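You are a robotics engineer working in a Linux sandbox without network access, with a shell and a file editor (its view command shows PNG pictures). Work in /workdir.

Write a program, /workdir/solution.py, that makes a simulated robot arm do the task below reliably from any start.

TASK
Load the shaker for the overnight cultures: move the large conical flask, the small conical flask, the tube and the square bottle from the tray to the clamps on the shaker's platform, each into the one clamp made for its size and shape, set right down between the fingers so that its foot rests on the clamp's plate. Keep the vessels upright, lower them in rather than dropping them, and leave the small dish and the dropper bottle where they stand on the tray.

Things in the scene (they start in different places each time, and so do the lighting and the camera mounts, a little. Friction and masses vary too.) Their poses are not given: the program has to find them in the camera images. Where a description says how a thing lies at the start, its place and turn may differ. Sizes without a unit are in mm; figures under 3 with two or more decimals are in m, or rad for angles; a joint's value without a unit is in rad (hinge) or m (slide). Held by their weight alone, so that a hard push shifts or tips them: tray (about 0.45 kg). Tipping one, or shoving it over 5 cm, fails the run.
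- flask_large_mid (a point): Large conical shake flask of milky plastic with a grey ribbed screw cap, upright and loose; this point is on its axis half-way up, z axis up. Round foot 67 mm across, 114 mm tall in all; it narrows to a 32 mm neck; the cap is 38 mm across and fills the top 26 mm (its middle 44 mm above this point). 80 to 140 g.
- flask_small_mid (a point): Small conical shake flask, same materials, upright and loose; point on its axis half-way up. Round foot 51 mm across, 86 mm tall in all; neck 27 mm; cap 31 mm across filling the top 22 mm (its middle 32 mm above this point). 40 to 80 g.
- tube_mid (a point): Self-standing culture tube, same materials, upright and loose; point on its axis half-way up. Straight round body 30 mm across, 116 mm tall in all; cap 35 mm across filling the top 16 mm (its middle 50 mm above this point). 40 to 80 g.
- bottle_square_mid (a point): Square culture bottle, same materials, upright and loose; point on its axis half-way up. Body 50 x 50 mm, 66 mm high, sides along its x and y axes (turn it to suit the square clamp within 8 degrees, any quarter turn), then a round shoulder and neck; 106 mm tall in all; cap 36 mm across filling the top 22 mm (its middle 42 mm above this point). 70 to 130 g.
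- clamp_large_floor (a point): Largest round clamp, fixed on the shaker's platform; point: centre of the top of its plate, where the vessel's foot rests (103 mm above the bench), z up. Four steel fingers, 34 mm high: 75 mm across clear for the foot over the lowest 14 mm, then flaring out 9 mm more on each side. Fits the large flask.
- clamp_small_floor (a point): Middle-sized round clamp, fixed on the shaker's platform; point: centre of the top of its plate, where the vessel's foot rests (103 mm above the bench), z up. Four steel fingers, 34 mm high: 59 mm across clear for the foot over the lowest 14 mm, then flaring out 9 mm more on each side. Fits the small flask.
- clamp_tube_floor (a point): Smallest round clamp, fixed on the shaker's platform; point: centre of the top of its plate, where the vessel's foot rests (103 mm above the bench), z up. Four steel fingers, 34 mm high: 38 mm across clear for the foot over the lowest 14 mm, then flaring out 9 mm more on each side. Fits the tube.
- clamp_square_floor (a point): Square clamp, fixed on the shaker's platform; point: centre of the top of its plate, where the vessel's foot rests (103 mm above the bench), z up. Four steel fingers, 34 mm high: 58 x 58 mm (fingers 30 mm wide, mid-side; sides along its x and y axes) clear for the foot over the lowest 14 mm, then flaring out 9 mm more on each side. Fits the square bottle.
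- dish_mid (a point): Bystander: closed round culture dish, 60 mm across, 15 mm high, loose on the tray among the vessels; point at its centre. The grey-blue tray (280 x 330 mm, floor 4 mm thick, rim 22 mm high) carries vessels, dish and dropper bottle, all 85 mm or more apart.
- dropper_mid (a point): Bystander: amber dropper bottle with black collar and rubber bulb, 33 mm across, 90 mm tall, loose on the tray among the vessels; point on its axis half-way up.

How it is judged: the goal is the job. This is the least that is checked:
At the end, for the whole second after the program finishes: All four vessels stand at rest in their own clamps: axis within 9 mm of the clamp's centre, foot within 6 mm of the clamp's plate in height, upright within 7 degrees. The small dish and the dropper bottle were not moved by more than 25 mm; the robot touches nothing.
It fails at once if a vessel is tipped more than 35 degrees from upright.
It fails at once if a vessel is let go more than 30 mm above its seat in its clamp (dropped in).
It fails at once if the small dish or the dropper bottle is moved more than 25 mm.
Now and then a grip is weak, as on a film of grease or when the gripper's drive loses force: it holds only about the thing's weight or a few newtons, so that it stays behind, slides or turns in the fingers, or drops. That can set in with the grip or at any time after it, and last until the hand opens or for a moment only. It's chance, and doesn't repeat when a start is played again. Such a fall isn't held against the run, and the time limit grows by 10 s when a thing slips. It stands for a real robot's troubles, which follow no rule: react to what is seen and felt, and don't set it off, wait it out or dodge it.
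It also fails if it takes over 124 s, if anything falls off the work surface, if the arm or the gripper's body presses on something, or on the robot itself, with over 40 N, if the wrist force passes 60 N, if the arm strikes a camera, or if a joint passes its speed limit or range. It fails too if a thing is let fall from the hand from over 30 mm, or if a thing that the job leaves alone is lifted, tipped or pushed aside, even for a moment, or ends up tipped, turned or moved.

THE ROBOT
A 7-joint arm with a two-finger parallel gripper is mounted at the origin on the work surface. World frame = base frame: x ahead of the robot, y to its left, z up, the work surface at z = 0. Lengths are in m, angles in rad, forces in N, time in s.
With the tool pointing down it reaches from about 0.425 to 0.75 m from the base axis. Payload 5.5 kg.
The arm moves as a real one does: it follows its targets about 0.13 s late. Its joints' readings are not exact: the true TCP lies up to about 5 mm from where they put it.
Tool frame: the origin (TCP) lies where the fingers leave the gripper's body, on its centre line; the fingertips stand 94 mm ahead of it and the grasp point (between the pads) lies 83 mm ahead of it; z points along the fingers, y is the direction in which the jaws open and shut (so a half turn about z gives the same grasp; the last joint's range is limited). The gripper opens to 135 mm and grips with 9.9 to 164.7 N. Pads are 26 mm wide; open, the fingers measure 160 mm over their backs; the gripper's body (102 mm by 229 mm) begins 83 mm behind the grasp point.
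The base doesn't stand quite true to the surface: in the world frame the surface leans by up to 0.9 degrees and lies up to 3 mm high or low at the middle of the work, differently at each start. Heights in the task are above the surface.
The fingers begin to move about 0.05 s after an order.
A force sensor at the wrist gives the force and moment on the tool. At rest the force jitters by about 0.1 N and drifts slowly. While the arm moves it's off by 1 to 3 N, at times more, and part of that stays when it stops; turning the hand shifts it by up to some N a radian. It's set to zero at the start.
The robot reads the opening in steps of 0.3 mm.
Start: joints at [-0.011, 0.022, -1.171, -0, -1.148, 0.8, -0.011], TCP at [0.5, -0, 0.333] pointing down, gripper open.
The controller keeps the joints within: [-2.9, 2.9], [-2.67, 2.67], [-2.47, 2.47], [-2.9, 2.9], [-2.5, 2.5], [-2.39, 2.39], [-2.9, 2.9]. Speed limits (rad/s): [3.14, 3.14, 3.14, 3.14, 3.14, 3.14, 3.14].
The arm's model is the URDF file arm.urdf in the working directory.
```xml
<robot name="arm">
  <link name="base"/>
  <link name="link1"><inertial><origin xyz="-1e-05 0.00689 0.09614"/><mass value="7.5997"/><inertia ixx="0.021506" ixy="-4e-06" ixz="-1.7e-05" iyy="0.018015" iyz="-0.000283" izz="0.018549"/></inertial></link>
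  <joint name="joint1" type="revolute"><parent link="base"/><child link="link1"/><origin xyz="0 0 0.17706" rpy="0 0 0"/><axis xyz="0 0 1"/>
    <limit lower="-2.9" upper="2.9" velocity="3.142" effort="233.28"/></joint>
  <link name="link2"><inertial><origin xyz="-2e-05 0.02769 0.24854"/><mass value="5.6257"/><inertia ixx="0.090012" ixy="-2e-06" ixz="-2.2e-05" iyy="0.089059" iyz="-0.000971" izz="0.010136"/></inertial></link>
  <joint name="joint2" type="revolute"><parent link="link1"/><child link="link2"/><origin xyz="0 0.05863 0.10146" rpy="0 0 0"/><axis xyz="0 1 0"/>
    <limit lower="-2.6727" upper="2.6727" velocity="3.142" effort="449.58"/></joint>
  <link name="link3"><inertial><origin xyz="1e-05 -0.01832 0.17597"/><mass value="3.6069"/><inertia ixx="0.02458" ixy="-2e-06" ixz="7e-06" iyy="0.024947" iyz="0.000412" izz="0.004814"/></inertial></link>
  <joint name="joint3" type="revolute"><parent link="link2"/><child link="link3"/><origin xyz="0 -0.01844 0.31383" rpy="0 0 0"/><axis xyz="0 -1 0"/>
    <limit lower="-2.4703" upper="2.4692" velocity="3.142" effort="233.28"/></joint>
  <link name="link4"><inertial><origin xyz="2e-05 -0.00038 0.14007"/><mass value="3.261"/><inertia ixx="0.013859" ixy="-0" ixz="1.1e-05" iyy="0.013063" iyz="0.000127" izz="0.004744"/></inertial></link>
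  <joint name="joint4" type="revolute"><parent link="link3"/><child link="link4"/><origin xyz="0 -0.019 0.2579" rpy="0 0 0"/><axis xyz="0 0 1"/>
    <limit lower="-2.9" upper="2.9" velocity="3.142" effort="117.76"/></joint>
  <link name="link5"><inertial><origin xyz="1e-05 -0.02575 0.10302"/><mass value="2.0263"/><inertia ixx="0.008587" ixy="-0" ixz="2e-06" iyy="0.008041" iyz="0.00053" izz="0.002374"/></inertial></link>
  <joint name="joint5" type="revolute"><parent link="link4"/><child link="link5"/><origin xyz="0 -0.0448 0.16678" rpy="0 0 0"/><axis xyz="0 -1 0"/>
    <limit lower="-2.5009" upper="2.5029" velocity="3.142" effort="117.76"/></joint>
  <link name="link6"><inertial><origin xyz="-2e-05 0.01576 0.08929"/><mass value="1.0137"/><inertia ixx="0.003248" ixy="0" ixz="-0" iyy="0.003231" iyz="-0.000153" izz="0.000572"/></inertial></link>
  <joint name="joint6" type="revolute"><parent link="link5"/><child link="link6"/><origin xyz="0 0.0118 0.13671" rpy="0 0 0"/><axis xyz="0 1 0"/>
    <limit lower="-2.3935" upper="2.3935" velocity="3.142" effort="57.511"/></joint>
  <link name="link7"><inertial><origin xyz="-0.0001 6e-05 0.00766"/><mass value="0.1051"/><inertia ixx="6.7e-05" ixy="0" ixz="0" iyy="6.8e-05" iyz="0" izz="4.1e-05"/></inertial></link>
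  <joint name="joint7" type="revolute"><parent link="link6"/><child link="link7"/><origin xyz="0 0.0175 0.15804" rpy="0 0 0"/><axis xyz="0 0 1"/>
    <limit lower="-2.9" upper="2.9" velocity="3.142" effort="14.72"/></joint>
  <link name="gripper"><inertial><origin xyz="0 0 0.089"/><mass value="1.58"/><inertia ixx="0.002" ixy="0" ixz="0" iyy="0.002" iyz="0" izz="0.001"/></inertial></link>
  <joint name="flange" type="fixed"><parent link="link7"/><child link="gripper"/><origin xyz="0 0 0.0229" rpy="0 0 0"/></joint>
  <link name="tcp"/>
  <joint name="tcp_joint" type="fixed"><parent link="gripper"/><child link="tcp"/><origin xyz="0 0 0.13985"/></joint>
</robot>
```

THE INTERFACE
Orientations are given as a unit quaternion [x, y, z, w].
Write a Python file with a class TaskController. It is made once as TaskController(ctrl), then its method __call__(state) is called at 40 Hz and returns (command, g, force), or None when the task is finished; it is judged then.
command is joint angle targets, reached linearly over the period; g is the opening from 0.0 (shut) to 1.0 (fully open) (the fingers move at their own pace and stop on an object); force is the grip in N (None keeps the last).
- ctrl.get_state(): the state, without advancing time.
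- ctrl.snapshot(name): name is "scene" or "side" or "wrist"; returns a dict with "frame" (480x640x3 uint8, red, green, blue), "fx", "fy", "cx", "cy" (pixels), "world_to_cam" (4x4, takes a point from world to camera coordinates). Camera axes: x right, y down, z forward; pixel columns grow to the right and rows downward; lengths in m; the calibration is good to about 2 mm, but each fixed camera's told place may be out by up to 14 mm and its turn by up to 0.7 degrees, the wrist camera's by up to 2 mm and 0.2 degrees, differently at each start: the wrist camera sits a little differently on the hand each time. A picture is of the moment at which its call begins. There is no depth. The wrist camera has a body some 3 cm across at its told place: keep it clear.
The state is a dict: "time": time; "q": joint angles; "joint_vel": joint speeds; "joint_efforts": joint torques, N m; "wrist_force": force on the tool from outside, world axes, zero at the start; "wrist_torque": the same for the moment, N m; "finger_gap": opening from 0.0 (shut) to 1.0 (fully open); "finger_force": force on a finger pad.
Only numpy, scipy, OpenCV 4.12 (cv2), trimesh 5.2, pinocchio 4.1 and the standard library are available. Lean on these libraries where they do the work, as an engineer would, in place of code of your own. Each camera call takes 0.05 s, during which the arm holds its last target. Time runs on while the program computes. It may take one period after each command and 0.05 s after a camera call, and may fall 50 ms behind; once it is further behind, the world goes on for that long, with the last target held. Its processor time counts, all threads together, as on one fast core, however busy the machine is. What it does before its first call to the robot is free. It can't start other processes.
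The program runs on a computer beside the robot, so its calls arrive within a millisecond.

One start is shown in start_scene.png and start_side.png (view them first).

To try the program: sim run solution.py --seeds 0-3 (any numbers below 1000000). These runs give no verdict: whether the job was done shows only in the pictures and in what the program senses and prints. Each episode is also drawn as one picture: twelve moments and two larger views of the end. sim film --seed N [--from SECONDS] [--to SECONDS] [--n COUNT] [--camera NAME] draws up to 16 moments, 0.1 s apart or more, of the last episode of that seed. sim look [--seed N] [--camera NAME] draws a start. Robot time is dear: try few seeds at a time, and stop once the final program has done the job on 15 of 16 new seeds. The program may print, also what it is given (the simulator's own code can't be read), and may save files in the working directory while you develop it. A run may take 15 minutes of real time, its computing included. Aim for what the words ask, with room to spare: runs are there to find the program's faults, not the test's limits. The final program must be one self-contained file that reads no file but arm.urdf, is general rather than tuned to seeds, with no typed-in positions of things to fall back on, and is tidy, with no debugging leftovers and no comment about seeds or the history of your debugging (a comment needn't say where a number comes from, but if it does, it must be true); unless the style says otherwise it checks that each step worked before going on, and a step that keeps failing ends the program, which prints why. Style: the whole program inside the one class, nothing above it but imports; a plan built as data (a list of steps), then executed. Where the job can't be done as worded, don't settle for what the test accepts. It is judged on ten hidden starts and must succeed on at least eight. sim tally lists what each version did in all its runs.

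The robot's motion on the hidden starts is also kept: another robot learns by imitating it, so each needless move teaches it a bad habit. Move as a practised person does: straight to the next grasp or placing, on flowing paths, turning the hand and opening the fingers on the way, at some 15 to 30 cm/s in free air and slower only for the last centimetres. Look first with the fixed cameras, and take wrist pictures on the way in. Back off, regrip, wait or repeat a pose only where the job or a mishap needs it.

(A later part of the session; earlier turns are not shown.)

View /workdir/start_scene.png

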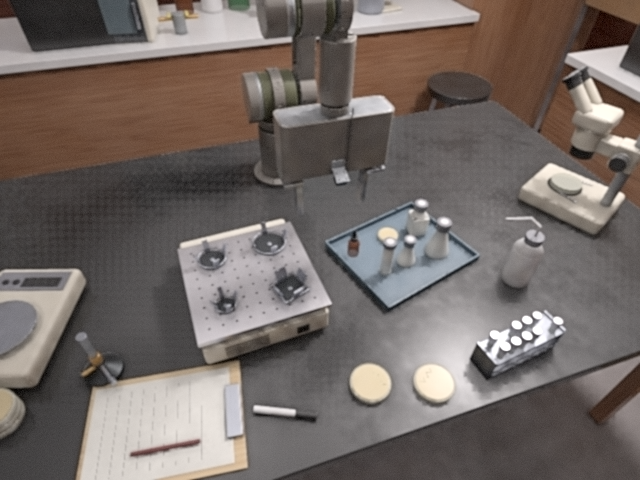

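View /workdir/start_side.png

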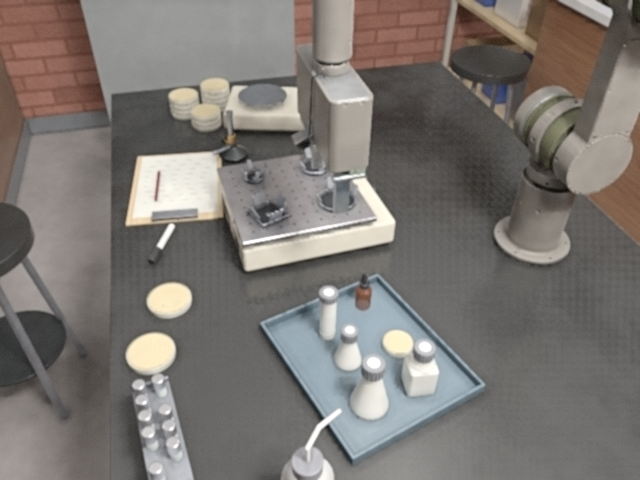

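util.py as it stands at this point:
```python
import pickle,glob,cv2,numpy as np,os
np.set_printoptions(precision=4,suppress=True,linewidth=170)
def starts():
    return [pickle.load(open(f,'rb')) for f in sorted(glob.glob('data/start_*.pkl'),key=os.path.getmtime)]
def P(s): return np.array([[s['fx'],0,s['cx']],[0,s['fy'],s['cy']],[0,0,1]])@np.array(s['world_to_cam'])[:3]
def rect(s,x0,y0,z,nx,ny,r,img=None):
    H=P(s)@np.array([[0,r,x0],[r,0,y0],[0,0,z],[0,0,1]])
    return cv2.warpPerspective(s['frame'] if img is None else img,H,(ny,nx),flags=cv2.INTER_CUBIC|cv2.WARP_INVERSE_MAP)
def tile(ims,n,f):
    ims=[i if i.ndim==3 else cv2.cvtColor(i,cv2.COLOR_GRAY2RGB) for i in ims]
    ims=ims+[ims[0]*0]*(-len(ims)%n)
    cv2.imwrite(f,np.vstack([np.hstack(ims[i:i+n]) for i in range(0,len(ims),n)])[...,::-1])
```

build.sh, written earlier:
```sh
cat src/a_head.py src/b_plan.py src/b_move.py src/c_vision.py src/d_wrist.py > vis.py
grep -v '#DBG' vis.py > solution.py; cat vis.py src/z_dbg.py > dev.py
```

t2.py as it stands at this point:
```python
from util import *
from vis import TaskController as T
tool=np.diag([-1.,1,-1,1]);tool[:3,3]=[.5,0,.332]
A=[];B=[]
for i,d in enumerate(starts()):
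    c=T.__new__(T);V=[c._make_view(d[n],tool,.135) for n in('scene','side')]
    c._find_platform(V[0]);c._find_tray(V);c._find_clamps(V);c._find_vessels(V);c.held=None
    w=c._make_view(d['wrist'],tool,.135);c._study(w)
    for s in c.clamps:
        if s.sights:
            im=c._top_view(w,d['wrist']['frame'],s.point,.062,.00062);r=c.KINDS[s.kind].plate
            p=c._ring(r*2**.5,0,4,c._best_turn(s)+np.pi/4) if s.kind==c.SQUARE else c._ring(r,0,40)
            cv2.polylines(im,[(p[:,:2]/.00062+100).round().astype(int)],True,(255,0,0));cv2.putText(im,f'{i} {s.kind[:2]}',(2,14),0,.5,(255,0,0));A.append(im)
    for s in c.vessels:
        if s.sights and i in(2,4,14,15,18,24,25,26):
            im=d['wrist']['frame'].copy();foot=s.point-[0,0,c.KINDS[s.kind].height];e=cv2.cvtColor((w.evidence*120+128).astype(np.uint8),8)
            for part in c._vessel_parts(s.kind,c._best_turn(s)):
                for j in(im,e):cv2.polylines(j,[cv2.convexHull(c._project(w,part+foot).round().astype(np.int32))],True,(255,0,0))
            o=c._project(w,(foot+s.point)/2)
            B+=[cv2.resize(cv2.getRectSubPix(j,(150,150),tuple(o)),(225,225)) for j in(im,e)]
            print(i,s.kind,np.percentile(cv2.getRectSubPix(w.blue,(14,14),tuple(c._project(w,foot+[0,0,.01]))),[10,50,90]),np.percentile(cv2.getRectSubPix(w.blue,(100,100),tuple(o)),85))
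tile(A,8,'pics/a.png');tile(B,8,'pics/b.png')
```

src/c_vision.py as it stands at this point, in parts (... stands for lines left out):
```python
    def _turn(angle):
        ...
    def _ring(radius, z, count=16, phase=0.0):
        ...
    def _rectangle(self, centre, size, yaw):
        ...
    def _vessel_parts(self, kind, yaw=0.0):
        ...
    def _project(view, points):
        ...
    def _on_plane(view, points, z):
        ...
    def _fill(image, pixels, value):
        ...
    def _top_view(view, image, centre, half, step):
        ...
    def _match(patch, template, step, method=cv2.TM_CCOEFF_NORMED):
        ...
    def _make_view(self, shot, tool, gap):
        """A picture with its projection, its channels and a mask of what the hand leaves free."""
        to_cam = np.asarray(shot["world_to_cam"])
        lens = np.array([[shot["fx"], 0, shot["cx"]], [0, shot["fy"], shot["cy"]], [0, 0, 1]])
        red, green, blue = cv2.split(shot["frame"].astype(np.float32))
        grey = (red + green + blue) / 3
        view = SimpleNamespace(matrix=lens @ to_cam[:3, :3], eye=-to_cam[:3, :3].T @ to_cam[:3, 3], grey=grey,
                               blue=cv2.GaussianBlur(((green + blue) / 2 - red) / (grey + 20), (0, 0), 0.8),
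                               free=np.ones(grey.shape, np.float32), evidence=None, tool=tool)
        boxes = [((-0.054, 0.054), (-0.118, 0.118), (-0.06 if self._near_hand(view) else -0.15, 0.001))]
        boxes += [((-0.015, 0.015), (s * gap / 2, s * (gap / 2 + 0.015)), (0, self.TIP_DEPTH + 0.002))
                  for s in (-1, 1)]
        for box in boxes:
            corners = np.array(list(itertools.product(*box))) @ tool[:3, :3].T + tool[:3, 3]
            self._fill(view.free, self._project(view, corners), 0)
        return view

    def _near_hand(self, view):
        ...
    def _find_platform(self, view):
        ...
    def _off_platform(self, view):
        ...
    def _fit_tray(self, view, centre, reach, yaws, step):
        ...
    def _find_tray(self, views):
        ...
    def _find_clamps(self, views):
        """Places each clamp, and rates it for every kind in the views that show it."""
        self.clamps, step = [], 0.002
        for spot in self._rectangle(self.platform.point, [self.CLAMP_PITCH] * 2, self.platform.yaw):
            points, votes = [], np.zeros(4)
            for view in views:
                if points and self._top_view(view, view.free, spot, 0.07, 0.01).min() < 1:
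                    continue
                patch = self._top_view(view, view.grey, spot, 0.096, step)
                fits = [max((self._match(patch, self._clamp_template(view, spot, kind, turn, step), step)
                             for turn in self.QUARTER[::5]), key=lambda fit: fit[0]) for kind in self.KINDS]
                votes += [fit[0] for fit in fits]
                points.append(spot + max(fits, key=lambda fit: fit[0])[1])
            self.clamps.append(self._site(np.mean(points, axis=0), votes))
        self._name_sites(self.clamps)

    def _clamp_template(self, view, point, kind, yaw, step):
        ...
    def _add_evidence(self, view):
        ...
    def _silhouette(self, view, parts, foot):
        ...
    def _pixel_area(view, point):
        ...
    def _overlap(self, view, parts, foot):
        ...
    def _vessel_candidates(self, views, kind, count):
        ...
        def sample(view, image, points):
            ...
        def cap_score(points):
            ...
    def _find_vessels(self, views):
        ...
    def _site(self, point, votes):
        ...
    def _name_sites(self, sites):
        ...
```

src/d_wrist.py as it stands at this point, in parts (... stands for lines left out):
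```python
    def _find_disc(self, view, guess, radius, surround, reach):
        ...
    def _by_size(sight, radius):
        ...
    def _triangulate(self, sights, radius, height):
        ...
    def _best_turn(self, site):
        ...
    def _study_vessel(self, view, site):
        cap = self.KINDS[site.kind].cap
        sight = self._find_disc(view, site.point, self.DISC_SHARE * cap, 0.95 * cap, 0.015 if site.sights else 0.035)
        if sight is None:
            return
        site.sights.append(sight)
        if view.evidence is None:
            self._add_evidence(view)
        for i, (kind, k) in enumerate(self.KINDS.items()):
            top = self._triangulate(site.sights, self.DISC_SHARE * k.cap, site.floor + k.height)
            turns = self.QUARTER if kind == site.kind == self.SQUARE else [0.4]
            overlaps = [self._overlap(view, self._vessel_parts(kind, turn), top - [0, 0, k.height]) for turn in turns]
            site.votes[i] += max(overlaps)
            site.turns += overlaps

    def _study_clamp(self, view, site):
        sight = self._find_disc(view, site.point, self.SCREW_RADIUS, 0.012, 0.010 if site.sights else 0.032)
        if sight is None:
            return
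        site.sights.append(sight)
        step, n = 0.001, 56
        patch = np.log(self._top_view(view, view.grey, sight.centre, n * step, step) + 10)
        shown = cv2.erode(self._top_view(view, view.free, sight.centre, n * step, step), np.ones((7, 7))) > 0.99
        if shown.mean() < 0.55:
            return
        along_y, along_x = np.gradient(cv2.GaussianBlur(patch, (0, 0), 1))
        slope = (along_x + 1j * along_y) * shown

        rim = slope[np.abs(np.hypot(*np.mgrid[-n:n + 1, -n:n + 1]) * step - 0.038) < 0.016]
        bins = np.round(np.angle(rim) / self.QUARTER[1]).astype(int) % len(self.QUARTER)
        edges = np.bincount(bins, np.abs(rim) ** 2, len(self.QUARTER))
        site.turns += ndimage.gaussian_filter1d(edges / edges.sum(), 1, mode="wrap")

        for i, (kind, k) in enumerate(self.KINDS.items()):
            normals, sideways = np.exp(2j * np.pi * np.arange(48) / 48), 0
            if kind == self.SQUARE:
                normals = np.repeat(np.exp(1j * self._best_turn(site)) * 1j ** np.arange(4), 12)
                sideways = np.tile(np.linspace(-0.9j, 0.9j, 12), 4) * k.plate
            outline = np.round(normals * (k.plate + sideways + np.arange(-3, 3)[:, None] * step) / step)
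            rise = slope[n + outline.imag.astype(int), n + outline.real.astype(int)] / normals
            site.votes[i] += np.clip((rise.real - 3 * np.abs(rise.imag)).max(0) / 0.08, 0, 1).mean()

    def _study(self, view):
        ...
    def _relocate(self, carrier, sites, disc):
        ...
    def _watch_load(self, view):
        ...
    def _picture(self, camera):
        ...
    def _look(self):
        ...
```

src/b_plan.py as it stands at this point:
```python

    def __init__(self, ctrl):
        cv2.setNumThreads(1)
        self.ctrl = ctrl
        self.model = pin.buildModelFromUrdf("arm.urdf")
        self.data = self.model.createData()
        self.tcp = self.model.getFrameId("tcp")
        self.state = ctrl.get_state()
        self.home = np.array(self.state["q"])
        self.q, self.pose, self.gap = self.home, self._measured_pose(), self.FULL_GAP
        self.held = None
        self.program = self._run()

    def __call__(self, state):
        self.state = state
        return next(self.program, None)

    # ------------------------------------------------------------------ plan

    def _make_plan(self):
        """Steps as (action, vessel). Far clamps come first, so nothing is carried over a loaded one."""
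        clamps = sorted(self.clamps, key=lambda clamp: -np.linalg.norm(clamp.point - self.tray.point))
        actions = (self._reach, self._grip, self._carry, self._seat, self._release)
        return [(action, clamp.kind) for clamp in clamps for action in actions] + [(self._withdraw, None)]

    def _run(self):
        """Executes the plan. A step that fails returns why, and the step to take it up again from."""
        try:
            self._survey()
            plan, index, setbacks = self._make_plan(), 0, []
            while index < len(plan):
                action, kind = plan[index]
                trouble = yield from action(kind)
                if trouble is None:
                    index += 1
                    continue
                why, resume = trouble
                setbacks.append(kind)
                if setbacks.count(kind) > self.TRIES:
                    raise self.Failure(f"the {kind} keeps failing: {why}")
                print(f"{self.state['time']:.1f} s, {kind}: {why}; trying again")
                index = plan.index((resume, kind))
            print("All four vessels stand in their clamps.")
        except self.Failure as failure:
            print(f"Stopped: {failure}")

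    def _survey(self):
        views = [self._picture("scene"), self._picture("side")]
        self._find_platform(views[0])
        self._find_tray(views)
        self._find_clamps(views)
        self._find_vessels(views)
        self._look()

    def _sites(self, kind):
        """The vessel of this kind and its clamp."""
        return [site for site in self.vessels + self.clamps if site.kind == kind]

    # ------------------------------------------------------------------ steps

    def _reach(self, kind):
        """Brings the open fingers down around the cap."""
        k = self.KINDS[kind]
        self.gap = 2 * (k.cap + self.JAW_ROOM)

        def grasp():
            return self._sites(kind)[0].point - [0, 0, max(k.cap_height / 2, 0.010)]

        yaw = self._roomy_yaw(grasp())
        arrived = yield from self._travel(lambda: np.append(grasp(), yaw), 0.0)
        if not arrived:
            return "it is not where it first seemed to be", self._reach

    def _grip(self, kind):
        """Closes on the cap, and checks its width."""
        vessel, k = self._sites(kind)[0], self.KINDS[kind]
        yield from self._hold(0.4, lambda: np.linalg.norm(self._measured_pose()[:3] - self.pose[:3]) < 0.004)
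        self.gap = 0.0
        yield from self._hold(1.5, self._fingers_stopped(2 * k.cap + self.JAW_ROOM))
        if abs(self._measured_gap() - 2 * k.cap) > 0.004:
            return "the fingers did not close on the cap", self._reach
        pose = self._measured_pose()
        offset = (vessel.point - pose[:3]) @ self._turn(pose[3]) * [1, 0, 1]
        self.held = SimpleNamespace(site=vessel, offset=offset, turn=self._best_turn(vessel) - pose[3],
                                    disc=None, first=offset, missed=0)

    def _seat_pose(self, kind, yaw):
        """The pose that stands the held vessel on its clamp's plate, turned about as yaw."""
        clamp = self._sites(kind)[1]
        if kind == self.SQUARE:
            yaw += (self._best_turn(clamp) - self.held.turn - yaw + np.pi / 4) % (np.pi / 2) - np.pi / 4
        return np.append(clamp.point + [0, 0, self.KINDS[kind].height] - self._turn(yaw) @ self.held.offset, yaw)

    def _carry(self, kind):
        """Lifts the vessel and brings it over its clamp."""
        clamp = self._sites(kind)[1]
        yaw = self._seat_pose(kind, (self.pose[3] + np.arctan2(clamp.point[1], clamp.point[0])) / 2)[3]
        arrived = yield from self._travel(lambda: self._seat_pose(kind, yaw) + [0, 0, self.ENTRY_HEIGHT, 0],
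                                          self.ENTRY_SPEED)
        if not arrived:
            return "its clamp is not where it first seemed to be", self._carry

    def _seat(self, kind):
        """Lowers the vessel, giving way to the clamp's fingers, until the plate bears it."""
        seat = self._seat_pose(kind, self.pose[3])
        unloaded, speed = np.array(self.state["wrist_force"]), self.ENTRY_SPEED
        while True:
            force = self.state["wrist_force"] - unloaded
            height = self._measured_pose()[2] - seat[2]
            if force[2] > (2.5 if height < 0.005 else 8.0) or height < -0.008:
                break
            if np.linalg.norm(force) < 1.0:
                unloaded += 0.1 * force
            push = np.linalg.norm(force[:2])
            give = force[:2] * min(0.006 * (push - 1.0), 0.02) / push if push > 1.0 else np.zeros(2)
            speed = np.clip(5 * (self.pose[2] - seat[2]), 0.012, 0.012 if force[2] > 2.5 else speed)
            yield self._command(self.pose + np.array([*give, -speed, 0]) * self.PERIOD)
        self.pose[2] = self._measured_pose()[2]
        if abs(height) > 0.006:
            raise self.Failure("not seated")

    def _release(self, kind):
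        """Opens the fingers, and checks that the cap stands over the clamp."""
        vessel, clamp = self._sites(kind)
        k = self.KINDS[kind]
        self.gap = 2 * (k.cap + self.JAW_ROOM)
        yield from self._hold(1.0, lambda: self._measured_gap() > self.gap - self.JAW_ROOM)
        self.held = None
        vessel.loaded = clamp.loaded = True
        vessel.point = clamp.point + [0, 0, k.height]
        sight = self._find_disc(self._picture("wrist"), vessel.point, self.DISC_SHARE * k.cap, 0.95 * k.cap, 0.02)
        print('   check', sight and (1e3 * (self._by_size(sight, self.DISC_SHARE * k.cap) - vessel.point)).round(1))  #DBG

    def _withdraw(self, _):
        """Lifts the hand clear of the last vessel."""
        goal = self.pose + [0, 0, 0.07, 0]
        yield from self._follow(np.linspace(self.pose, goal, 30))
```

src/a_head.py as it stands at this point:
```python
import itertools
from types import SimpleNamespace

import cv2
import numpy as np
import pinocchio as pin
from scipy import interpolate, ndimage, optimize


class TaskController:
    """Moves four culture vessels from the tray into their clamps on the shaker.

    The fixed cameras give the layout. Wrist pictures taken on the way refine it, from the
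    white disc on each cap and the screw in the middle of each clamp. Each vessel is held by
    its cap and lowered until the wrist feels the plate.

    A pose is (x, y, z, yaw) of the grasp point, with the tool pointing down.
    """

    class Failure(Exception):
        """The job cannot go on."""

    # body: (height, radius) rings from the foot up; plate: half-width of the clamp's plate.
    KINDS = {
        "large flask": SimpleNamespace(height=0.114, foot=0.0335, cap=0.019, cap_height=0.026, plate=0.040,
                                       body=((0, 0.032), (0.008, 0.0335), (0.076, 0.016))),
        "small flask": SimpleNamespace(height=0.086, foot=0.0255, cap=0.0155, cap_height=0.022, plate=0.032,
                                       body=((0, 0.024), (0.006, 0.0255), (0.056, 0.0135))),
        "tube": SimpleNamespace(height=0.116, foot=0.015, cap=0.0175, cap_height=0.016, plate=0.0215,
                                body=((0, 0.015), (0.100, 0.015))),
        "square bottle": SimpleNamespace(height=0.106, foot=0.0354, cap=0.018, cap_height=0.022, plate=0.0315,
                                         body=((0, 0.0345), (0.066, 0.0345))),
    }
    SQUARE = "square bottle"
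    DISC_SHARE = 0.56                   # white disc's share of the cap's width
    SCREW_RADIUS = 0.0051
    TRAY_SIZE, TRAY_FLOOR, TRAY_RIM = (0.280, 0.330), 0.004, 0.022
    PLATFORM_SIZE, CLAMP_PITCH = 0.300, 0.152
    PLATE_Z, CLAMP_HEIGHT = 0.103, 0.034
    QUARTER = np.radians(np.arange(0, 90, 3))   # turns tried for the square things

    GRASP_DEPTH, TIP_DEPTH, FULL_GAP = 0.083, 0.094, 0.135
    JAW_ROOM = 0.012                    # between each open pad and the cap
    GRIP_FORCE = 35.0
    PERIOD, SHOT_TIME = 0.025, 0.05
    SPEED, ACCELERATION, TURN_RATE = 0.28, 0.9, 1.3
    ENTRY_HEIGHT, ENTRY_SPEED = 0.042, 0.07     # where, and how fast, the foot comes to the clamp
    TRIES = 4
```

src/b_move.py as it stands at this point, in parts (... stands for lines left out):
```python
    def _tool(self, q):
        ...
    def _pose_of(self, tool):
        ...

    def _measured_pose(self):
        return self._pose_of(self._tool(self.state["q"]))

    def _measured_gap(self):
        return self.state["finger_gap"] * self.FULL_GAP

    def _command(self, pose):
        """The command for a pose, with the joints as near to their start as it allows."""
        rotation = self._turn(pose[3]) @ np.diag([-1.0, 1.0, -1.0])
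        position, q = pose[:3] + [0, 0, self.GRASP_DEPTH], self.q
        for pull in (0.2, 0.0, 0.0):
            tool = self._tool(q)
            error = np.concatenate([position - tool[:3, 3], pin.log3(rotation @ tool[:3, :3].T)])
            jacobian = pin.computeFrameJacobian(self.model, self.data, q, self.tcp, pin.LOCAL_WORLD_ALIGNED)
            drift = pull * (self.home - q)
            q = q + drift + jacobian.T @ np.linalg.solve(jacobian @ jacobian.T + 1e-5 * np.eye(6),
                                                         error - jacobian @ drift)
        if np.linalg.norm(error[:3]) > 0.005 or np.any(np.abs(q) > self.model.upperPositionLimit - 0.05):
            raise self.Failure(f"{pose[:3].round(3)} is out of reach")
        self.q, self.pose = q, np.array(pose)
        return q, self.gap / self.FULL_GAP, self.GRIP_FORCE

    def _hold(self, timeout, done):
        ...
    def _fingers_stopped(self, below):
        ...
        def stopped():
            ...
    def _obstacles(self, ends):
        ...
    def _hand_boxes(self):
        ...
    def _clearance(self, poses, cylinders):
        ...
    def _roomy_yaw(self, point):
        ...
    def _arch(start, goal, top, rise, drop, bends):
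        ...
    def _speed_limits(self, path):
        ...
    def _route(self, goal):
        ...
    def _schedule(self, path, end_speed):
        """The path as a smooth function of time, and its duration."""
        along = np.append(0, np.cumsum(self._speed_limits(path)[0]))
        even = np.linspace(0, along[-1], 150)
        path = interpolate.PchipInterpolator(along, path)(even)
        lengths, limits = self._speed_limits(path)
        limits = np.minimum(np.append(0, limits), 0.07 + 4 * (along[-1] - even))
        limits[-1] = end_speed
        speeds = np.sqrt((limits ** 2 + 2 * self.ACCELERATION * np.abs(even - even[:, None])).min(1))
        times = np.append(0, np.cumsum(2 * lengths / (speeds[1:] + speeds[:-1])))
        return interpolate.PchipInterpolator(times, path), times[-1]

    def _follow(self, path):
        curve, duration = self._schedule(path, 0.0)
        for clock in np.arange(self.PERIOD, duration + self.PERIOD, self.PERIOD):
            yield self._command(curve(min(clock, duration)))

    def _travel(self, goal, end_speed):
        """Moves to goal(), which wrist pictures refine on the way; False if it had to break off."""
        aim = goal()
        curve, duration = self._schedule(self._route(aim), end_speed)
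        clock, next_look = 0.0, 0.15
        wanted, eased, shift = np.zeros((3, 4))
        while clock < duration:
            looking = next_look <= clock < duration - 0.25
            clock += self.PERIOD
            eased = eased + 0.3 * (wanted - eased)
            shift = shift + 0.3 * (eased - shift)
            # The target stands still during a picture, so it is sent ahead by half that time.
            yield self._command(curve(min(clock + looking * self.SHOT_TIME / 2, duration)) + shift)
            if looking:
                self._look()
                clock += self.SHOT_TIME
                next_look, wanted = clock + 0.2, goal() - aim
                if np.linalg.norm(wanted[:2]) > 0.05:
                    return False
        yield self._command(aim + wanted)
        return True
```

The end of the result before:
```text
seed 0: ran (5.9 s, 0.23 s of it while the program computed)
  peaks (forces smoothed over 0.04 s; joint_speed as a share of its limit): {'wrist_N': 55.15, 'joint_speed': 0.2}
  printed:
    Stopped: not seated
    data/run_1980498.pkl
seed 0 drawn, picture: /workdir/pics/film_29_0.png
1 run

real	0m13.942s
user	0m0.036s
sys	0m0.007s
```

```bash
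cd /workdir; cat > show.py <<'E'
from util import *
import sys
R=pickle.load(open(sys.argv[1],'rb'));t0,t1,k=float(sys.argv[2]),float(sys.argv[3]),int(sys.argv[4])
np.set_printoptions(precision=1)
L=[(st['time'],f"{n} {(1e3*p[:3])} {np.degrees(p[3]):.0f} err {(1e3*(m-p))[:3]} F {st['wrist_force']} gap {st['finger_gap']*135:.1f} ff {st['finger_force']:.1f}") for st,p,m,n,kd in R['log'][::k]]
for t,i,h,S in R['looks']:
    kd=[l[4] for l in R['log'] if l[0]['time']>=t][0]
    L.append((t,f"   LOOK {i} {h and (h[1]*1e3,h[2])} "+' '.join(f"{s[0][:2]} {s[1]*1e3} n{s[2]} {np.degrees(s[3]):.1f}" for s in S if s[0]==kd)))
for t,s in sorted(L):
    if t0<=t<=t1:print('%.2f'%t,s)
ims=[cv2.putText(cv2.resize(r['frame'],(400,300),interpolation=3),'%d %.2f'%(i,st['time']),(5,290),0,.6,(255,0,0)) for i,(n,st,r) in enumerate(R['shots']) if t0<=st['time']<=t1]
tile(ims[:20],5,'pics/a.png')
E
python3 show.py data/run_1980498.pkl 0.2 7 3
```

View /workdir/pics/a.png

```text
0.45 _reach [499.    4.5 249.2] 0 err [ 0.6 -4.4 -0. ] F [ 0.1 -0.   0.1] gap 133.5 ff 0.0
0.53 _reach [497.1  17.8 249.2] 0 err [  2.6 -17.3  -0. ] F [-0.  -1.3 -0.3] gap 122.7 ff 0.0
0.55    LOOK 3 None sm [487.6  81.6  91.1] n2 0.0 sm [ 615.1 -257.8  103. ] n0 0.0
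0.65 _reach [494.4  35.5 247.9] 0 err [  5.2 -24.8   3.1] F [ 1.2 -1.8  0.9] gap 98.5 ff 0.0
0.72 _reach [492.7  46.8 242.7] 0 err [  4.9 -24.9   8.3] F [-0.6 -0.7  0.4] gap 83.2 ff 0.0
0.80 _reach [490.7  60.8 227.7] 0 err [  5.1 -26.7  21.3] F [-0.4  0.3  0.8] gap 68.2 ff 0.0
0.82    LOOK 4 None sm [487.6  81.6  91.5] n3 0.0 sm [ 615.2 -257.8  103. ] n0 0.0
0.93 _reach [489.1  71.5 202.9] 0 err [  4.  -18.5  33.8] F [ 0.7 -0.4  1.3] gap 56.1 ff 0.0
1.00 _reach [488.4  76.3 182.6] 0 err [  2.3 -14.   40.4] F [0.2 0.8 1. ] gap 55.1 ff 0.0
1.07 _reach [487.9  79.9 155. ] 0 err [ -0.1 -10.3  49.5] F [-0.7  1.4  0.5] gap 55.1 ff 0.0
1.10    LOOK 5 None sm [487.6  81.7  92. ] n4 0.0 sm [ 615.2 -257.8  103. ] n0 0.0
1.20 _reach [487.6  81.4 127.5] 0 err [-1.3 -4.3 42.9] F [ 0.5  1.  -0.3] gap 55.1 ff 0.0
1.27 _reach [487.6  81.6 111. ] 0 err [-1.6 -2.3 40. ] F [-0.5  0.3 -0.4] gap 55.1 ff 0.0
1.35 _reach [487.6  81.6  98.8] 0 err [-1.3 -1.1 33.9] F [-0.3  0.7 -1.9] gap 55.1 ff 0.0
1.43 _reach [487.6  81.7  89.6] 0 err [-0.9 -0.5 28.3] F [-0.   0.  -1.8] gap 55.1 ff 0.0
1.50 _reach [487.6  81.7  83.1] 0 err [-0.5 -0.3 23.2] F [-0.1  0.5 -0.3] gap 55.1 ff 0.0
1.57 _reach [487.6  81.7  81. ] 0 err [ 0.1 -0.1 15.1] F [-0.1  0.3 -0.8] gap 55.1 ff 0.0
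1.65 _grip [487.6  81.7  81. ] 0 err [ 0.2 -0.1  7.6] F [ 0.2  0.5 -0.8] gap 55.1 ff 0.0
1.73 _grip [487.6  81.7  81. ] 0 err [ 0.  -0.1  3.7] F [-0.   0.3 -0.8] gap 55.1 ff 0.0
1.80 _grip [487.6  81.7  81. ] 0 err [ 0.  -0.   2.1] F [-0.   0.1 -0.3] gap 53.5 ff 0.0
1.88 _grip [487.6  81.7  81. ] 0 err [0.1 0.  1.3] F [-0.   0.1 -0.1] gap 42.4 ff 0.0
1.95 _grip [487.6  81.7  81. ] 0 err [0.1 0.  0.9] F [ 0.2 -0.3  0.5] gap 30.3 ff 35.1
2.02 _carry [487.6  81.7  81.4] 0 err [0.2 0.  0.4] F [-0.8  0.5  6.5] gap 30.3 ff 35.0
2.10 _carry [487.6  81.7  85.4] 0 err [ 0.2  0.1 -3.6] F [-0.9  0.4  7.5] gap 30.3 ff 35.0
2.17 _carry [487.6  81.7  99. ] 0 err [  0.2   0.1 -17.2] F [-1.   0.5  7.5] gap 30.3 ff 35.0
2.20    LOOK 6 (array([-0.2, -0. , 10.2]), 1) sm [487.6  81.7  92. ] n4 0.0 sm [ 615.2 -257.8  103. ] n0 0.0
2.30 _carry [487.6  81.7 121.5] 0 err [  2.3   0.4 -34.1] F [ 1.   0.7 -2.2] gap 30.3 ff 35.0
2.38 _carry [487.6  81.6 142.4] 0 err [  0.4   0.1 -44. ] F [-1.1 -0.2 -2.7] gap 30.3 ff 35.0
2.45 _carry [488.9  78.1 165.2] -0 err [ -1.    3.7 -49.6] F [-0.3  0.6 -1.6] gap 30.3 ff 35.0
2.48    LOOK 7 (array([-0.2, -0. , 10.2]), 2) sm [488.1  81.8 132.2] n4 0.0 sm [ 615.2 -257.8  103. ] n0 0.0
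2.58 _carry [493.   67.4 186.1] -0 err [ -3.3  14.4 -38.9] F [-1.   1.5  0.3] gap 30.3 ff 35.0
2.65 _carry [498.   54.  200.3] -1 err [ -6.4  24.1 -36.2] F [-0.3  1.5 -1.3] gap 30.3 ff 35.0
2.73 _carry [506.4  31.7 215.1] -2 err [-10.7  38.  -32.7] F [-0.2  1.9 -0.4] gap 30.3 ff 35.0
2.75    LOOK 8 (array([-0.2, -0. , 10.2]), 3) sm [497.2  65.9 198. ] n4 0.0 sm [ 615.2 -257.8  103. ] n0 0.0
2.85 _carry [515.5   7.4 225.4] -2 err [-11.1  39.2 -19.6] F [-0.6  1.2  0.4] gap 30.3 ff 35.0
2.92 _carry [522.7 -11.5 231.2] -3 err [-13.8  41.8 -16.1] F [ 0.5  0.4 -0.2] gap 30.3 ff 35.0
3.00 _carry [532.3 -37.1 236.8] -4 err [-17.6  49.2 -14.1] F [-0.9 -0.9  0.1] gap 30.3 ff 35.0
3.02    LOOK 9 (array([-0.2, -0. , 10.2]), 4) sm [517.    5.9 235.1] n4 0.0 sm [ 615.1 -257.6  103. ] n0 0.0
3.12 _carry [542.  -63.  240.8] -5 err [-14.6  43.4  -8.7] F [-0.   1.4 -0.9] gap 30.3 ff 35.0
3.20 _carry [549.4 -82.5 242.9] -6 err [-15.1  44.3  -7. ] F [-0.4 -0.1 -0.5] gap 30.3 ff 35.0
3.27 _carry [ 556.7 -102.1  244.3] -6 err [-14.9  44.4  -5.4] F [ 0.4  0.  -0.1] gap 30.3 ff 35.0
3.33    LOOK 10 (array([-0.2, -0. , 10.2]), 5) sm [546.6 -70.7 250.6] n4 0.0 sm [ 617.1 -258.   103. ] n0 0.0
3.40 _carry [ 569.5 -134.9  245.6] -7 err [-14.7  43.6  -3.3] F [ 0.9 -3.7  0.2] gap 30.3 ff 35.0
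3.48 _carry [ 577.6 -154.7  245.8] -8 err [-15.8  45.3  -2.4] F [-0.2  0.8 -0.9] gap 30.3 ff 35.0
3.55 _carry [ 585.5 -174.4  245.7] -9 err [-15.7  45.3  -1.6] F [ 0.5 -0.5 -1.2] gap 30.3 ff 35.0
3.62    LOOK 11 (array([-0.2, -0. , 10.2]), 6) sm [ 577.9 -149.1  254.7] n4 0.0 sm [ 616.8 -258.   103. ] n0 0.0
3.62 _carry [ 598.  -207.2  244.4] -10 err [-19.9  58.1   0. ] F [-0.2 -0.2 -1.5] gap 30.3 ff 35.0
3.75 _carry [ 605.2 -226.3  242.4] -10 err [-13.9  44.5   1.6] F [ 0.2  1.1 -0.7] gap 30.3 ff 35.0
3.83 _carry [ 610.8 -241.3  239.4] -11 err [-12.1  40.3   3.7] F [ 0.9 -0.4 -0.2] gap 30.3 ff 35.0
3.90 _carry [ 614.8 -252.   235.2] -11 err [-8.9 32.4  5.8] F [ 0.9 -1.4 -1.1] gap 30.3 ff 35.0
3.98 _carry [ 616.9 -257.6  229.2] -11 err [-5.5 23.1  8.5] F [ 0.6 -1.4 -0.3] gap 30.3 ff 35.0
4.05 _carry [ 617.1 -258.1  222.7] -11 err [-1.8 12.7 10.6] F [ 1.1 -1.5 -0.2] gap 30.3 ff 35.0
4.12 _carry [ 617.1 -258.1  220.8] -11 err [-0.4  6.5  7.4] F [ 1.3 -1.8 -2.5] gap 30.3 ff 35.0
4.20 _seat [ 617.1 -258.1  215.6] -11 err [-0.9  4.1 10.7] F [ 0.9 -0.7  0.3] gap 30.3 ff 35.0
4.28 _seat [ 617.1 -258.1  210.3] -11 err [-0.6  2.7 13. ] F [ 0.1 -0.1  0.6] gap 30.3 ff 35.0
4.35 _seat [ 617.1 -258.1  205.1] -11 err [ 0.7  1.3 12.6] F [ 0.4 -0.4 -0.7] gap 30.3 ff 35.0
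4.42 _seat [ 617.  -258.   199.8] -11 err [ 1.6  0.4 11.5] F [-0.1  0.  -0.7] gap 30.3 ff 35.0
```

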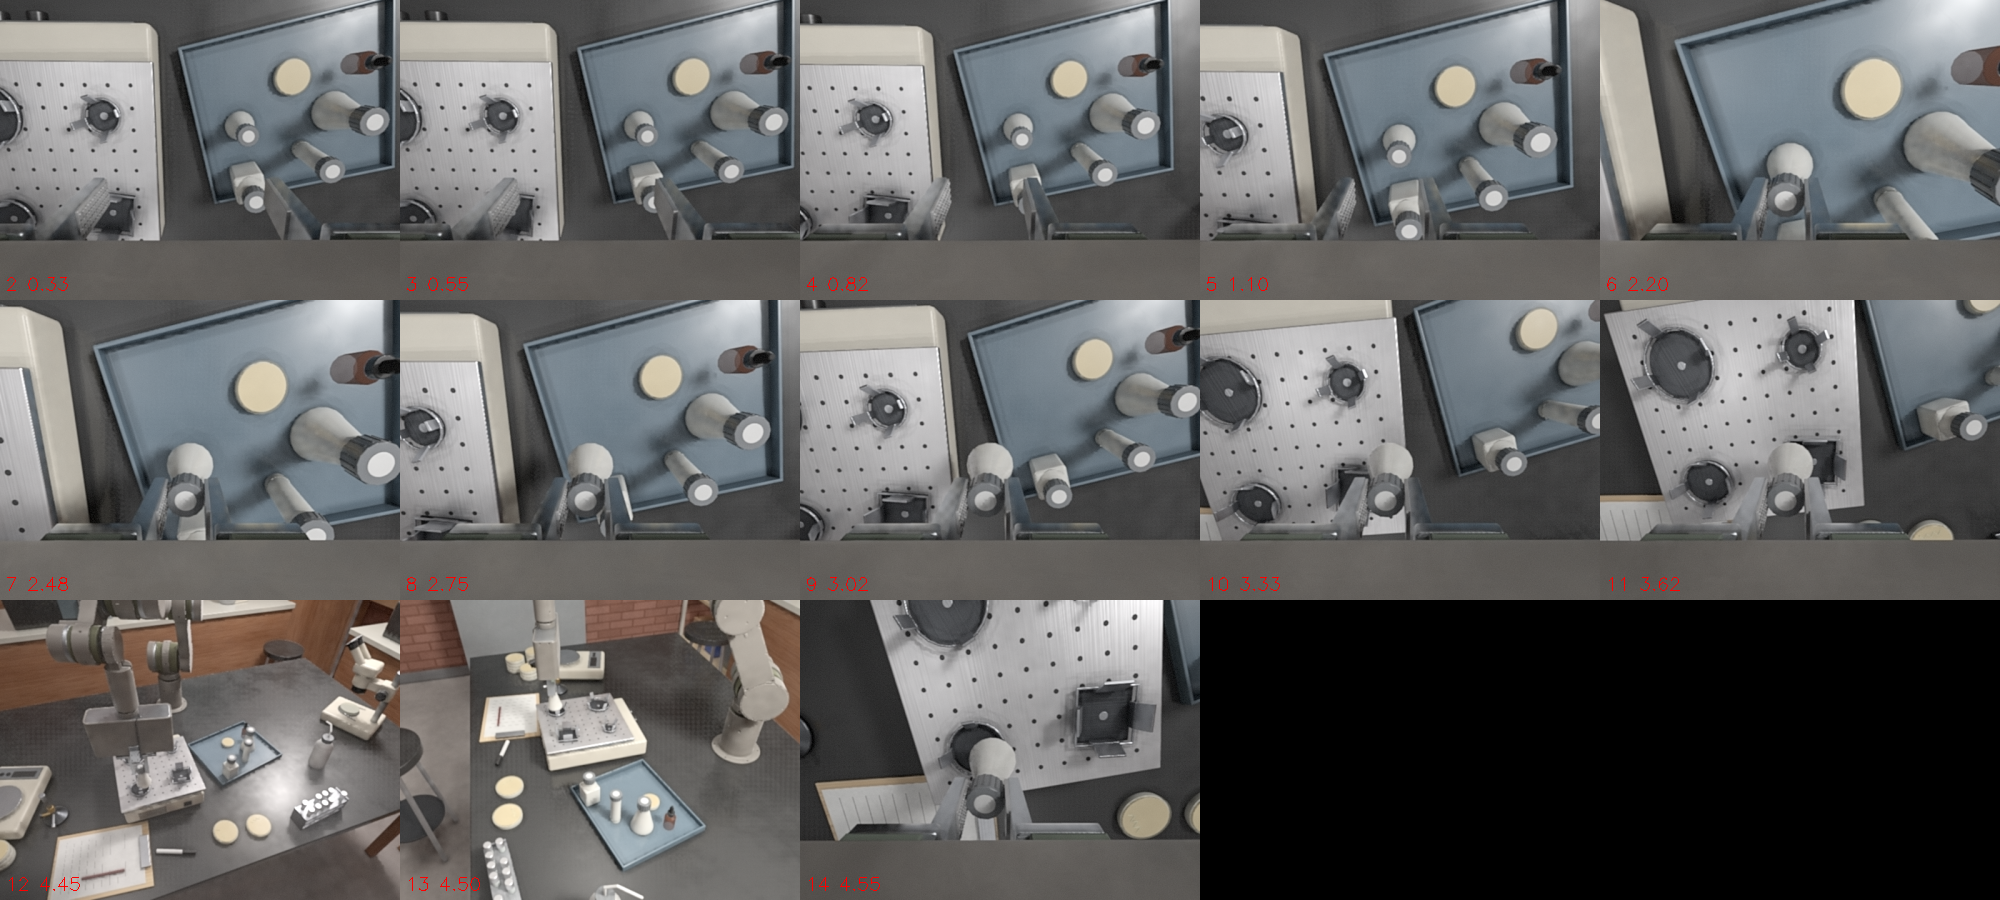

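```bash
cd /workdir; cat > t3.py <<'E'
from util import *
from vis import TaskController as T
import pinocchio as pin
from scipy import optimize,signal
R=pickle.load(open('data/run_1980498.pkl','rb'))
t=np.array([l[0]['time'] for l in R['log']]);p=np.array([l[1] for l in R['log']]);m=np.array([l[2] for l in R['log']])
t[0]=t[1]-.025
tt=np.arange(t[0],t[-1],.001);ts=np.ravel([t+1e-5,t+.025],'F')
def res(x):
    o=[]
    for a in range(3):
        u=np.interp(tt-x[0],ts,np.ravel([np.r_[p[0,a],p[:-1,a]],p[:,a]],'F'))-p[0,a]
        for tau in x[1:]:k=1-np.exp(-.001/tau);u=signal.lfilter([k],[1,k-1],u)
        o.append(np.interp(t,tt,u)+p[0,a]-m[:,a])
    return np.ravel(o)
r=optimize.least_squares(res,[.03,.09,.02]);print(r.x,np.std(r.fun),abs(r.fun).max())
print(R['log'][-1][0]['wrist_force'])
c=T.__new__(T);c.model=pin.buildModelFromUrdf('arm.urdf');c.data=c.model.createData();c.tcp=c.model.getFrameId('tcp')
ims=[]
for i in(10,11):
    n,st,s=R['shots'][i];v=c._make_view(s,c._tool(st['q']),.03);g=np.array([.6151,-.2576,.103])
    ims.append(c._top_view(v,s['frame'],g,.05,.00025));print(c._find_disc(v,g,.0051,.012,.032))
for i in(6,9):
    n,st,s=R['shots'][i];v=c._make_view(s,c._tool(st['q']),.03);g=c._pose_of(v.tool)[:3]+[0,0,.0102]
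    ims.append(c._top_view(v,(s['frame']*(.7+.3*v.free[...,None])).astype(np.uint8),g,.03,.00015))
tile(ims,4,'pics/a.png')
for l in R['looks']:print([(s[1]*1e3).round(1).tolist()+[s[2]] for s in l[3][4:]])
E
python3 t3.py
```

View /workdir/pics/a.png

```text
[0.0379 0.0583 0.0583] 0.001528170818100036 0.006273739600808154
[ 1.4579 -6.1404 42.7901]
None
None
[[605.2, -107.9, 103.0, 0], [456.2, -117.9, 103.3, 1], [450.2, -269.9, 103.0, 0], [615.2, -257.9, 103.0, 0]]
[[605.1, -107.8, 103.0, 0], [456.1, -117.8, 103.5, 2], [450.1, -269.8, 103.0, 0], [615.1, -257.8, 103.0, 0]]
[[605.2, -107.8, 103.0, 0], [456.2, -117.8, 103.7, 3], [450.2, -269.8, 103.0, 0], [615.2, -257.8, 103.0, 0]]
[[605.2, -107.8, 103.0, 0], [456.2, -117.8, 103.7, 3], [450.2, -269.8, 103.0, 0], [615.2, -257.8, 103.0, 0]]
[[605.2, -107.8, 103.0, 0], [456.2, -117.8, 103.7, 3], [450.2, -269.8, 103.0, 0], [615.2, -257.8, 103.0, 0]]
[[605.2, -107.8, 103.0, 0], [456.2, -117.8, 103.7, 3], [450.2, -269.8, 103.0, 0], [615.2, -257.8, 103.0, 0]]
[[605.2, -107.8, 103.0, 0], [456.2, -117.8, 103.7, 3], [450.2, -269.8, 103.0, 0], [615.2, -257.8, 103.0, 0]]
[[605.1, -107.6, 103.0, 0], [456.1, -117.6, 104.2, 4], [450.1, -269.6, 103.0, 0], [615.1, -257.6, 103.0, 0]]
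[[607.1, -108.0, 103.0, 0], [455.9, -117.6, 104.3, 5], [454.4, -270.5, 103.1, 1], [617.1, -258.0, 103.0, 0]]
[[606.8, -108.0, 103.0, 0], [455.7, -117.6, 104.5, 6], [454.0, -270.4, 103.2, 2], [616.8, -258.0, 103.0, 0]]
```

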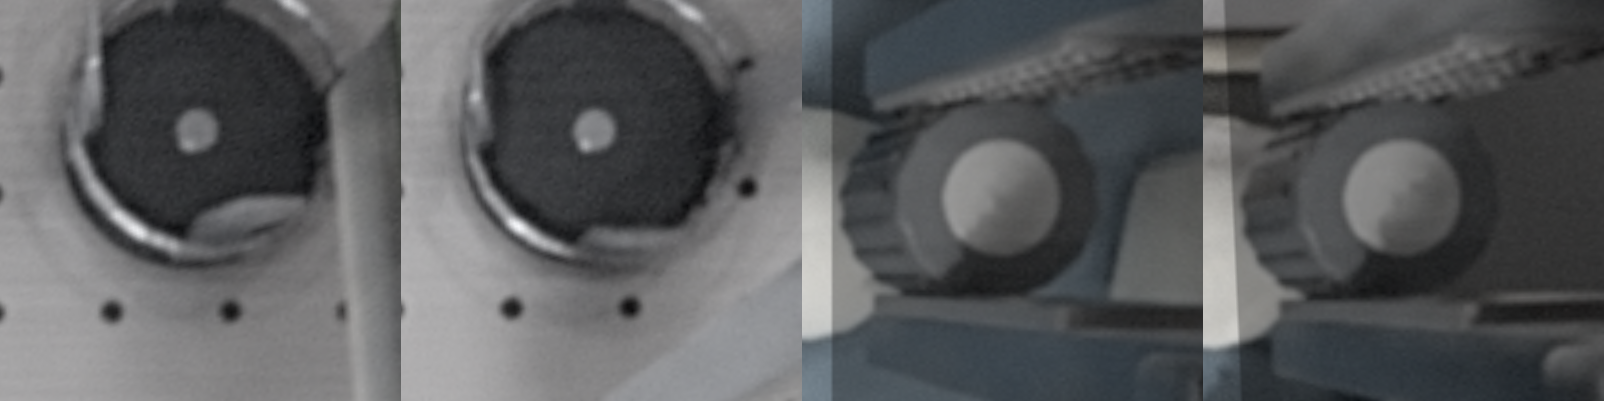

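```bash
cd /workdir; cat > ed.py <<'E'
def rep(f,a,b):
    s=open('src/'+f).read(); assert s.count(a)==1,(f,a,s.count(a)); open('src/'+f,'w').write(s.replace(a,b))
def span(f,a,z,b):
    s=open('src/'+f).read(); i=s.index(a); j=s.index(z,i) if z else len(s); open('src/'+f,'w').write(s[:i]+b+s[j:])
E
python3 - <<'E'
from ed import *
span('c_vision.py',"        boxes = [((-0.054","        boxes +=",'''        if self._near_hand(view):
            boxes = [((-0.15, 0.028), (-0.2, 0.2), (0, 0))]
        else:
            boxes = [((-0.054, 0.054), (-0.118, 0.118), (-0.15, 0))]
''')
rep('c_vision.py',"self._site(np.mean(points, axis=0), votes)","self._site(points[0], votes)")
span('d_wrist.py',"            turns = self.QUARTER if","    def _study_clamp",'''            if kind == self.SQUARE:
                site.turns += self._bottle_edges(view, top - [0, 0, k.height])
            parts = self._vessel_parts(kind, self._best_turn(site))
            site.votes[i] += self._overlap(view, parts, top - [0, 0, k.height])

    def _bottle_edges(self, view, foot):
        """For each turn, how well the picture's edges lie along the square body's visible ones."""
        half, (height, _) = self.KINDS[self.SQUARE].foot / 2 ** 0.5, self.KINDS[self.SQUARE].body[-1]
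        normals = self._ring(1.0, 0, 4 * len(self.QUARTER))[:, None, None]
        sideways, up = np.cross([0, 0, half], normals), np.array([0, 0, height])
        t = np.linspace(-0.8, 0.8, 9)[:, None]
        points = foot + half * normals + np.concatenate(
            [t * sideways + up, t * sideways, up * (1 + t) / 2 + 0.95 * sideways, up * (1 + t) / 2 - 0.95 * sideways], 1)
        pixels = self._project(view, points) @ [1, 1j]
        run = pixels[..., -1:] - pixels[..., :1]
        across = 1j * run / (np.abs(run) + 1e-9)
        probes = pixels + across * np.arange(-2, 3)[:, None, None, None]
        at = np.clip(probes.imag.round(), 0, 479).astype(int), np.clip(probes.real.round(), 0, 639).astype(int)
        shown = view.free.copy()
        self._fill(shown, self._project(view, foot + self._vessel_parts(self.SQUARE)[1] * [1.2, 1.2, 1]), 0)
        fit = 0
        for channel in (np.log(view.grey + 10), 4 * view.blue):
            slope = (cv2.Sobel(channel, -1, 1, 0, ksize=5)[at] + 1j * cv2.Sobel(channel, -1, 0, 1, ksize=5)[at]) / across
            fit = np.maximum(fit, (np.abs(slope.real) - 5 * np.abs(slope.imag)) / (np.abs(slope) + 3) * shown[at])
        visible = (((view.eye - points) * normals).sum(-1) > 0) | (np.arange(4) == 0)[:, None]
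        return (fit.max(0) * visible * np.abs(run)).sum((1, 2)).reshape(4, -1).sum(0)

''')
rep('a_head.py',"    GRIP_FORCE = 35.0\n","    GRIP_FORCE = 20.0                   # light enough that a jammed vessel slides in the fingers\n    GRIP_DEPTH = 0.013                  # of the grasp point, below the top of the cap\n")
rep('a_head.py',"PERIOD, SHOT_TIME = 0.025, 0.05","PERIOD, SHOT_TIME = 0.025, 0.05\n    LEAD = 0.1                          # targets run this long ahead, against the arm's lag")
rep('a_head.py',"0.28, 0.9, 1.3","0.27, 0.8, 1.3")
rep('b_plan.py',"max(k.cap_height / 2, 0.010)","self.GRIP_DEPTH")
span('b_move.py',"    def _command","        for pull",'''    def _command(self, pose, velocity=0.0):
        """The command for a pose, with the joints as near to their start as it allows."""
        target = pose + self.LEAD * velocity
        rotation = self._turn(target[3]) @ np.diag([-1.0, 1.0, -1.0])
        position, q = target[:3] + [0, 0, self.GRASP_DEPTH], self.q
''')
span('b_move.py',"        limits = np.minimum(np.append(0","",'''        limits = np.minimum(np.append(0, limits), 0.07 + 4 * (along[-1] - even))
        limits[-1] = end_speed
        speeds = np.sqrt((limits ** 2 + 2 * self.ACCELERATION * np.abs(even - even[:, None])).min(1))
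        times = np.append(0, np.cumsum(2 * lengths / (speeds[1:] + speeds[:-1])))
        return interpolate.PchipInterpolator(times, path), times[-1]

    def _follow(self, path):
        curve, duration = self._schedule(path, 0.0)
        for clock in np.append(np.arange(self.PERIOD, duration, self.PERIOD), duration):
            yield self._command(curve(clock), curve(clock, 1))

    def _travel(self, goal, target, end_speed):
        """Moves to goal(), which wrist pictures of target() refine on the way.

        Returns why it broke off, or None on arrival.
        """
        aim = goal()
        curve, duration = self._schedule(self._route(aim), end_speed)
        clock, next_look = 0.0, 0.2
        wanted, eased, shift = np.zeros((3, 4))
        while clock < duration:
            if self.held and self._measured_gap() < 0.02:
                return "it slipped out"
            if clock > 0.2 and np.linalg.norm(self.state["wrist_force"]) > 12:
                return "the hand met something"
            if not target().sights and np.linalg.norm((self.pose - aim)[:3]) < (0.01 if self.held else 0.05):
                return "not seen"
            looking = next_look <= clock < duration - 0.25
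            clock += self.PERIOD
            eased = eased + 0.3 * (wanted - eased)
            shift = shift + 0.3 * (eased - shift)
            # The target stands still during a picture, so it is sent ahead by half that time.
            at = min(clock + looking * self.SHOT_TIME / 2, duration)
            yield self._command(curve(at) + shift, curve(at, 1))
            if looking:
                self._look()
                clock += self.SHOT_TIME
                next_look, wanted = clock + 0.2, goal() - aim
                if np.linalg.norm(wanted[:2]) > 0.05:
                    return "moved"
        return None
''')
span('b_plan.py',"        arrived = yield from self._travel(lambda: np","    def _grip",'''        why = yield from self._travel(lambda: np.append(grasp(), yaw), lambda: self._sites(kind)[0], 0.0)
        if why:
            raise self.Failure(why)

''')
span('b_plan.py',"        arrived = yield from","    def _seat(",'''        why = yield from self._travel(lambda: self._seat_pose(kind, yaw) + [0, 0, self.ENTRY_HEIGHT, 0],
                                      lambda: self._sites(kind)[1], self.ENTRY_SPEED)
        if why:
            raise self.Failure(why)

''')
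rep('b_plan.py',"first=offset, missed=0)\n","first=offset, missed=0)\n        self._watch_load(self._picture(\"wrist\"))\n")
span('b_plan.py',"            speed = np.clip(5","        if abs(height)",'''            speed = np.clip(6 * (height - 0.003), 0.008, 0.008 if force[2] > 2.5 else speed)
            velocity = np.array([*give, -speed, 0])
            yield self._command(self.pose + velocity * self.PERIOD, velocity * [0, 0, 1, 0])
        self.pose[2] = self._measured_pose()[2] + 0.0005
''')
E
sh build.sh; sim run dev.py --seeds 0-1
```

```text
seed 0: ran (11.32 s, 0.2 s of it while the program computed)
  peaks (forces smoothed over 0.04 s; joint_speed as a share of its limit): {'wrist_N': 7.81, 'joint_speed': 0.19}
  printed:
       check [-0.   0.2 -3. ]
    Stopped: it slipped out
    data/run_1980498.pkl
seed 1: stopped at 31.27 s: the program stopped with an error, or used up its computing time (31.27 s, 0.25 s of it while the program computed)
  peaks (forces smoothed over 0.04 s; joint_speed as a share of its limit): {'wrist_N': 5.08, 'joint_speed': 0.7}
  printed:
    Traceback (most recent call last):
      File "/workdir/dev.py", line 851, in __call__
        pickle.dump(dict(log=s.log, shots=s.ctrl.shots, looks=s.looks), open(f, 'wb'))
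        ~~~~~~~~~~~^^^^^^^^^^^^^^^^^^^^^^^^^^^^^^^^^^^^^^^^^^^^^^^^^^^^^^^^^^^^^^^^^^^
    OSError: [Errno 27] File too large
       check [ 1.8  0.  -0.8]
       check [ 0.9 -0.2 -4.1]
       check [ 0.4 -0.2 -0.1]
       check [ 1.3 -0.1 -4.7]
    All four vessels stand in their clamps.
    data/run_1841731.pkl
seed 0 drawn, picture: /workdir/pics/film_31_0.png
seed 1 drawn, picture: /workdir/pics/film_31_1.png
2 run
```

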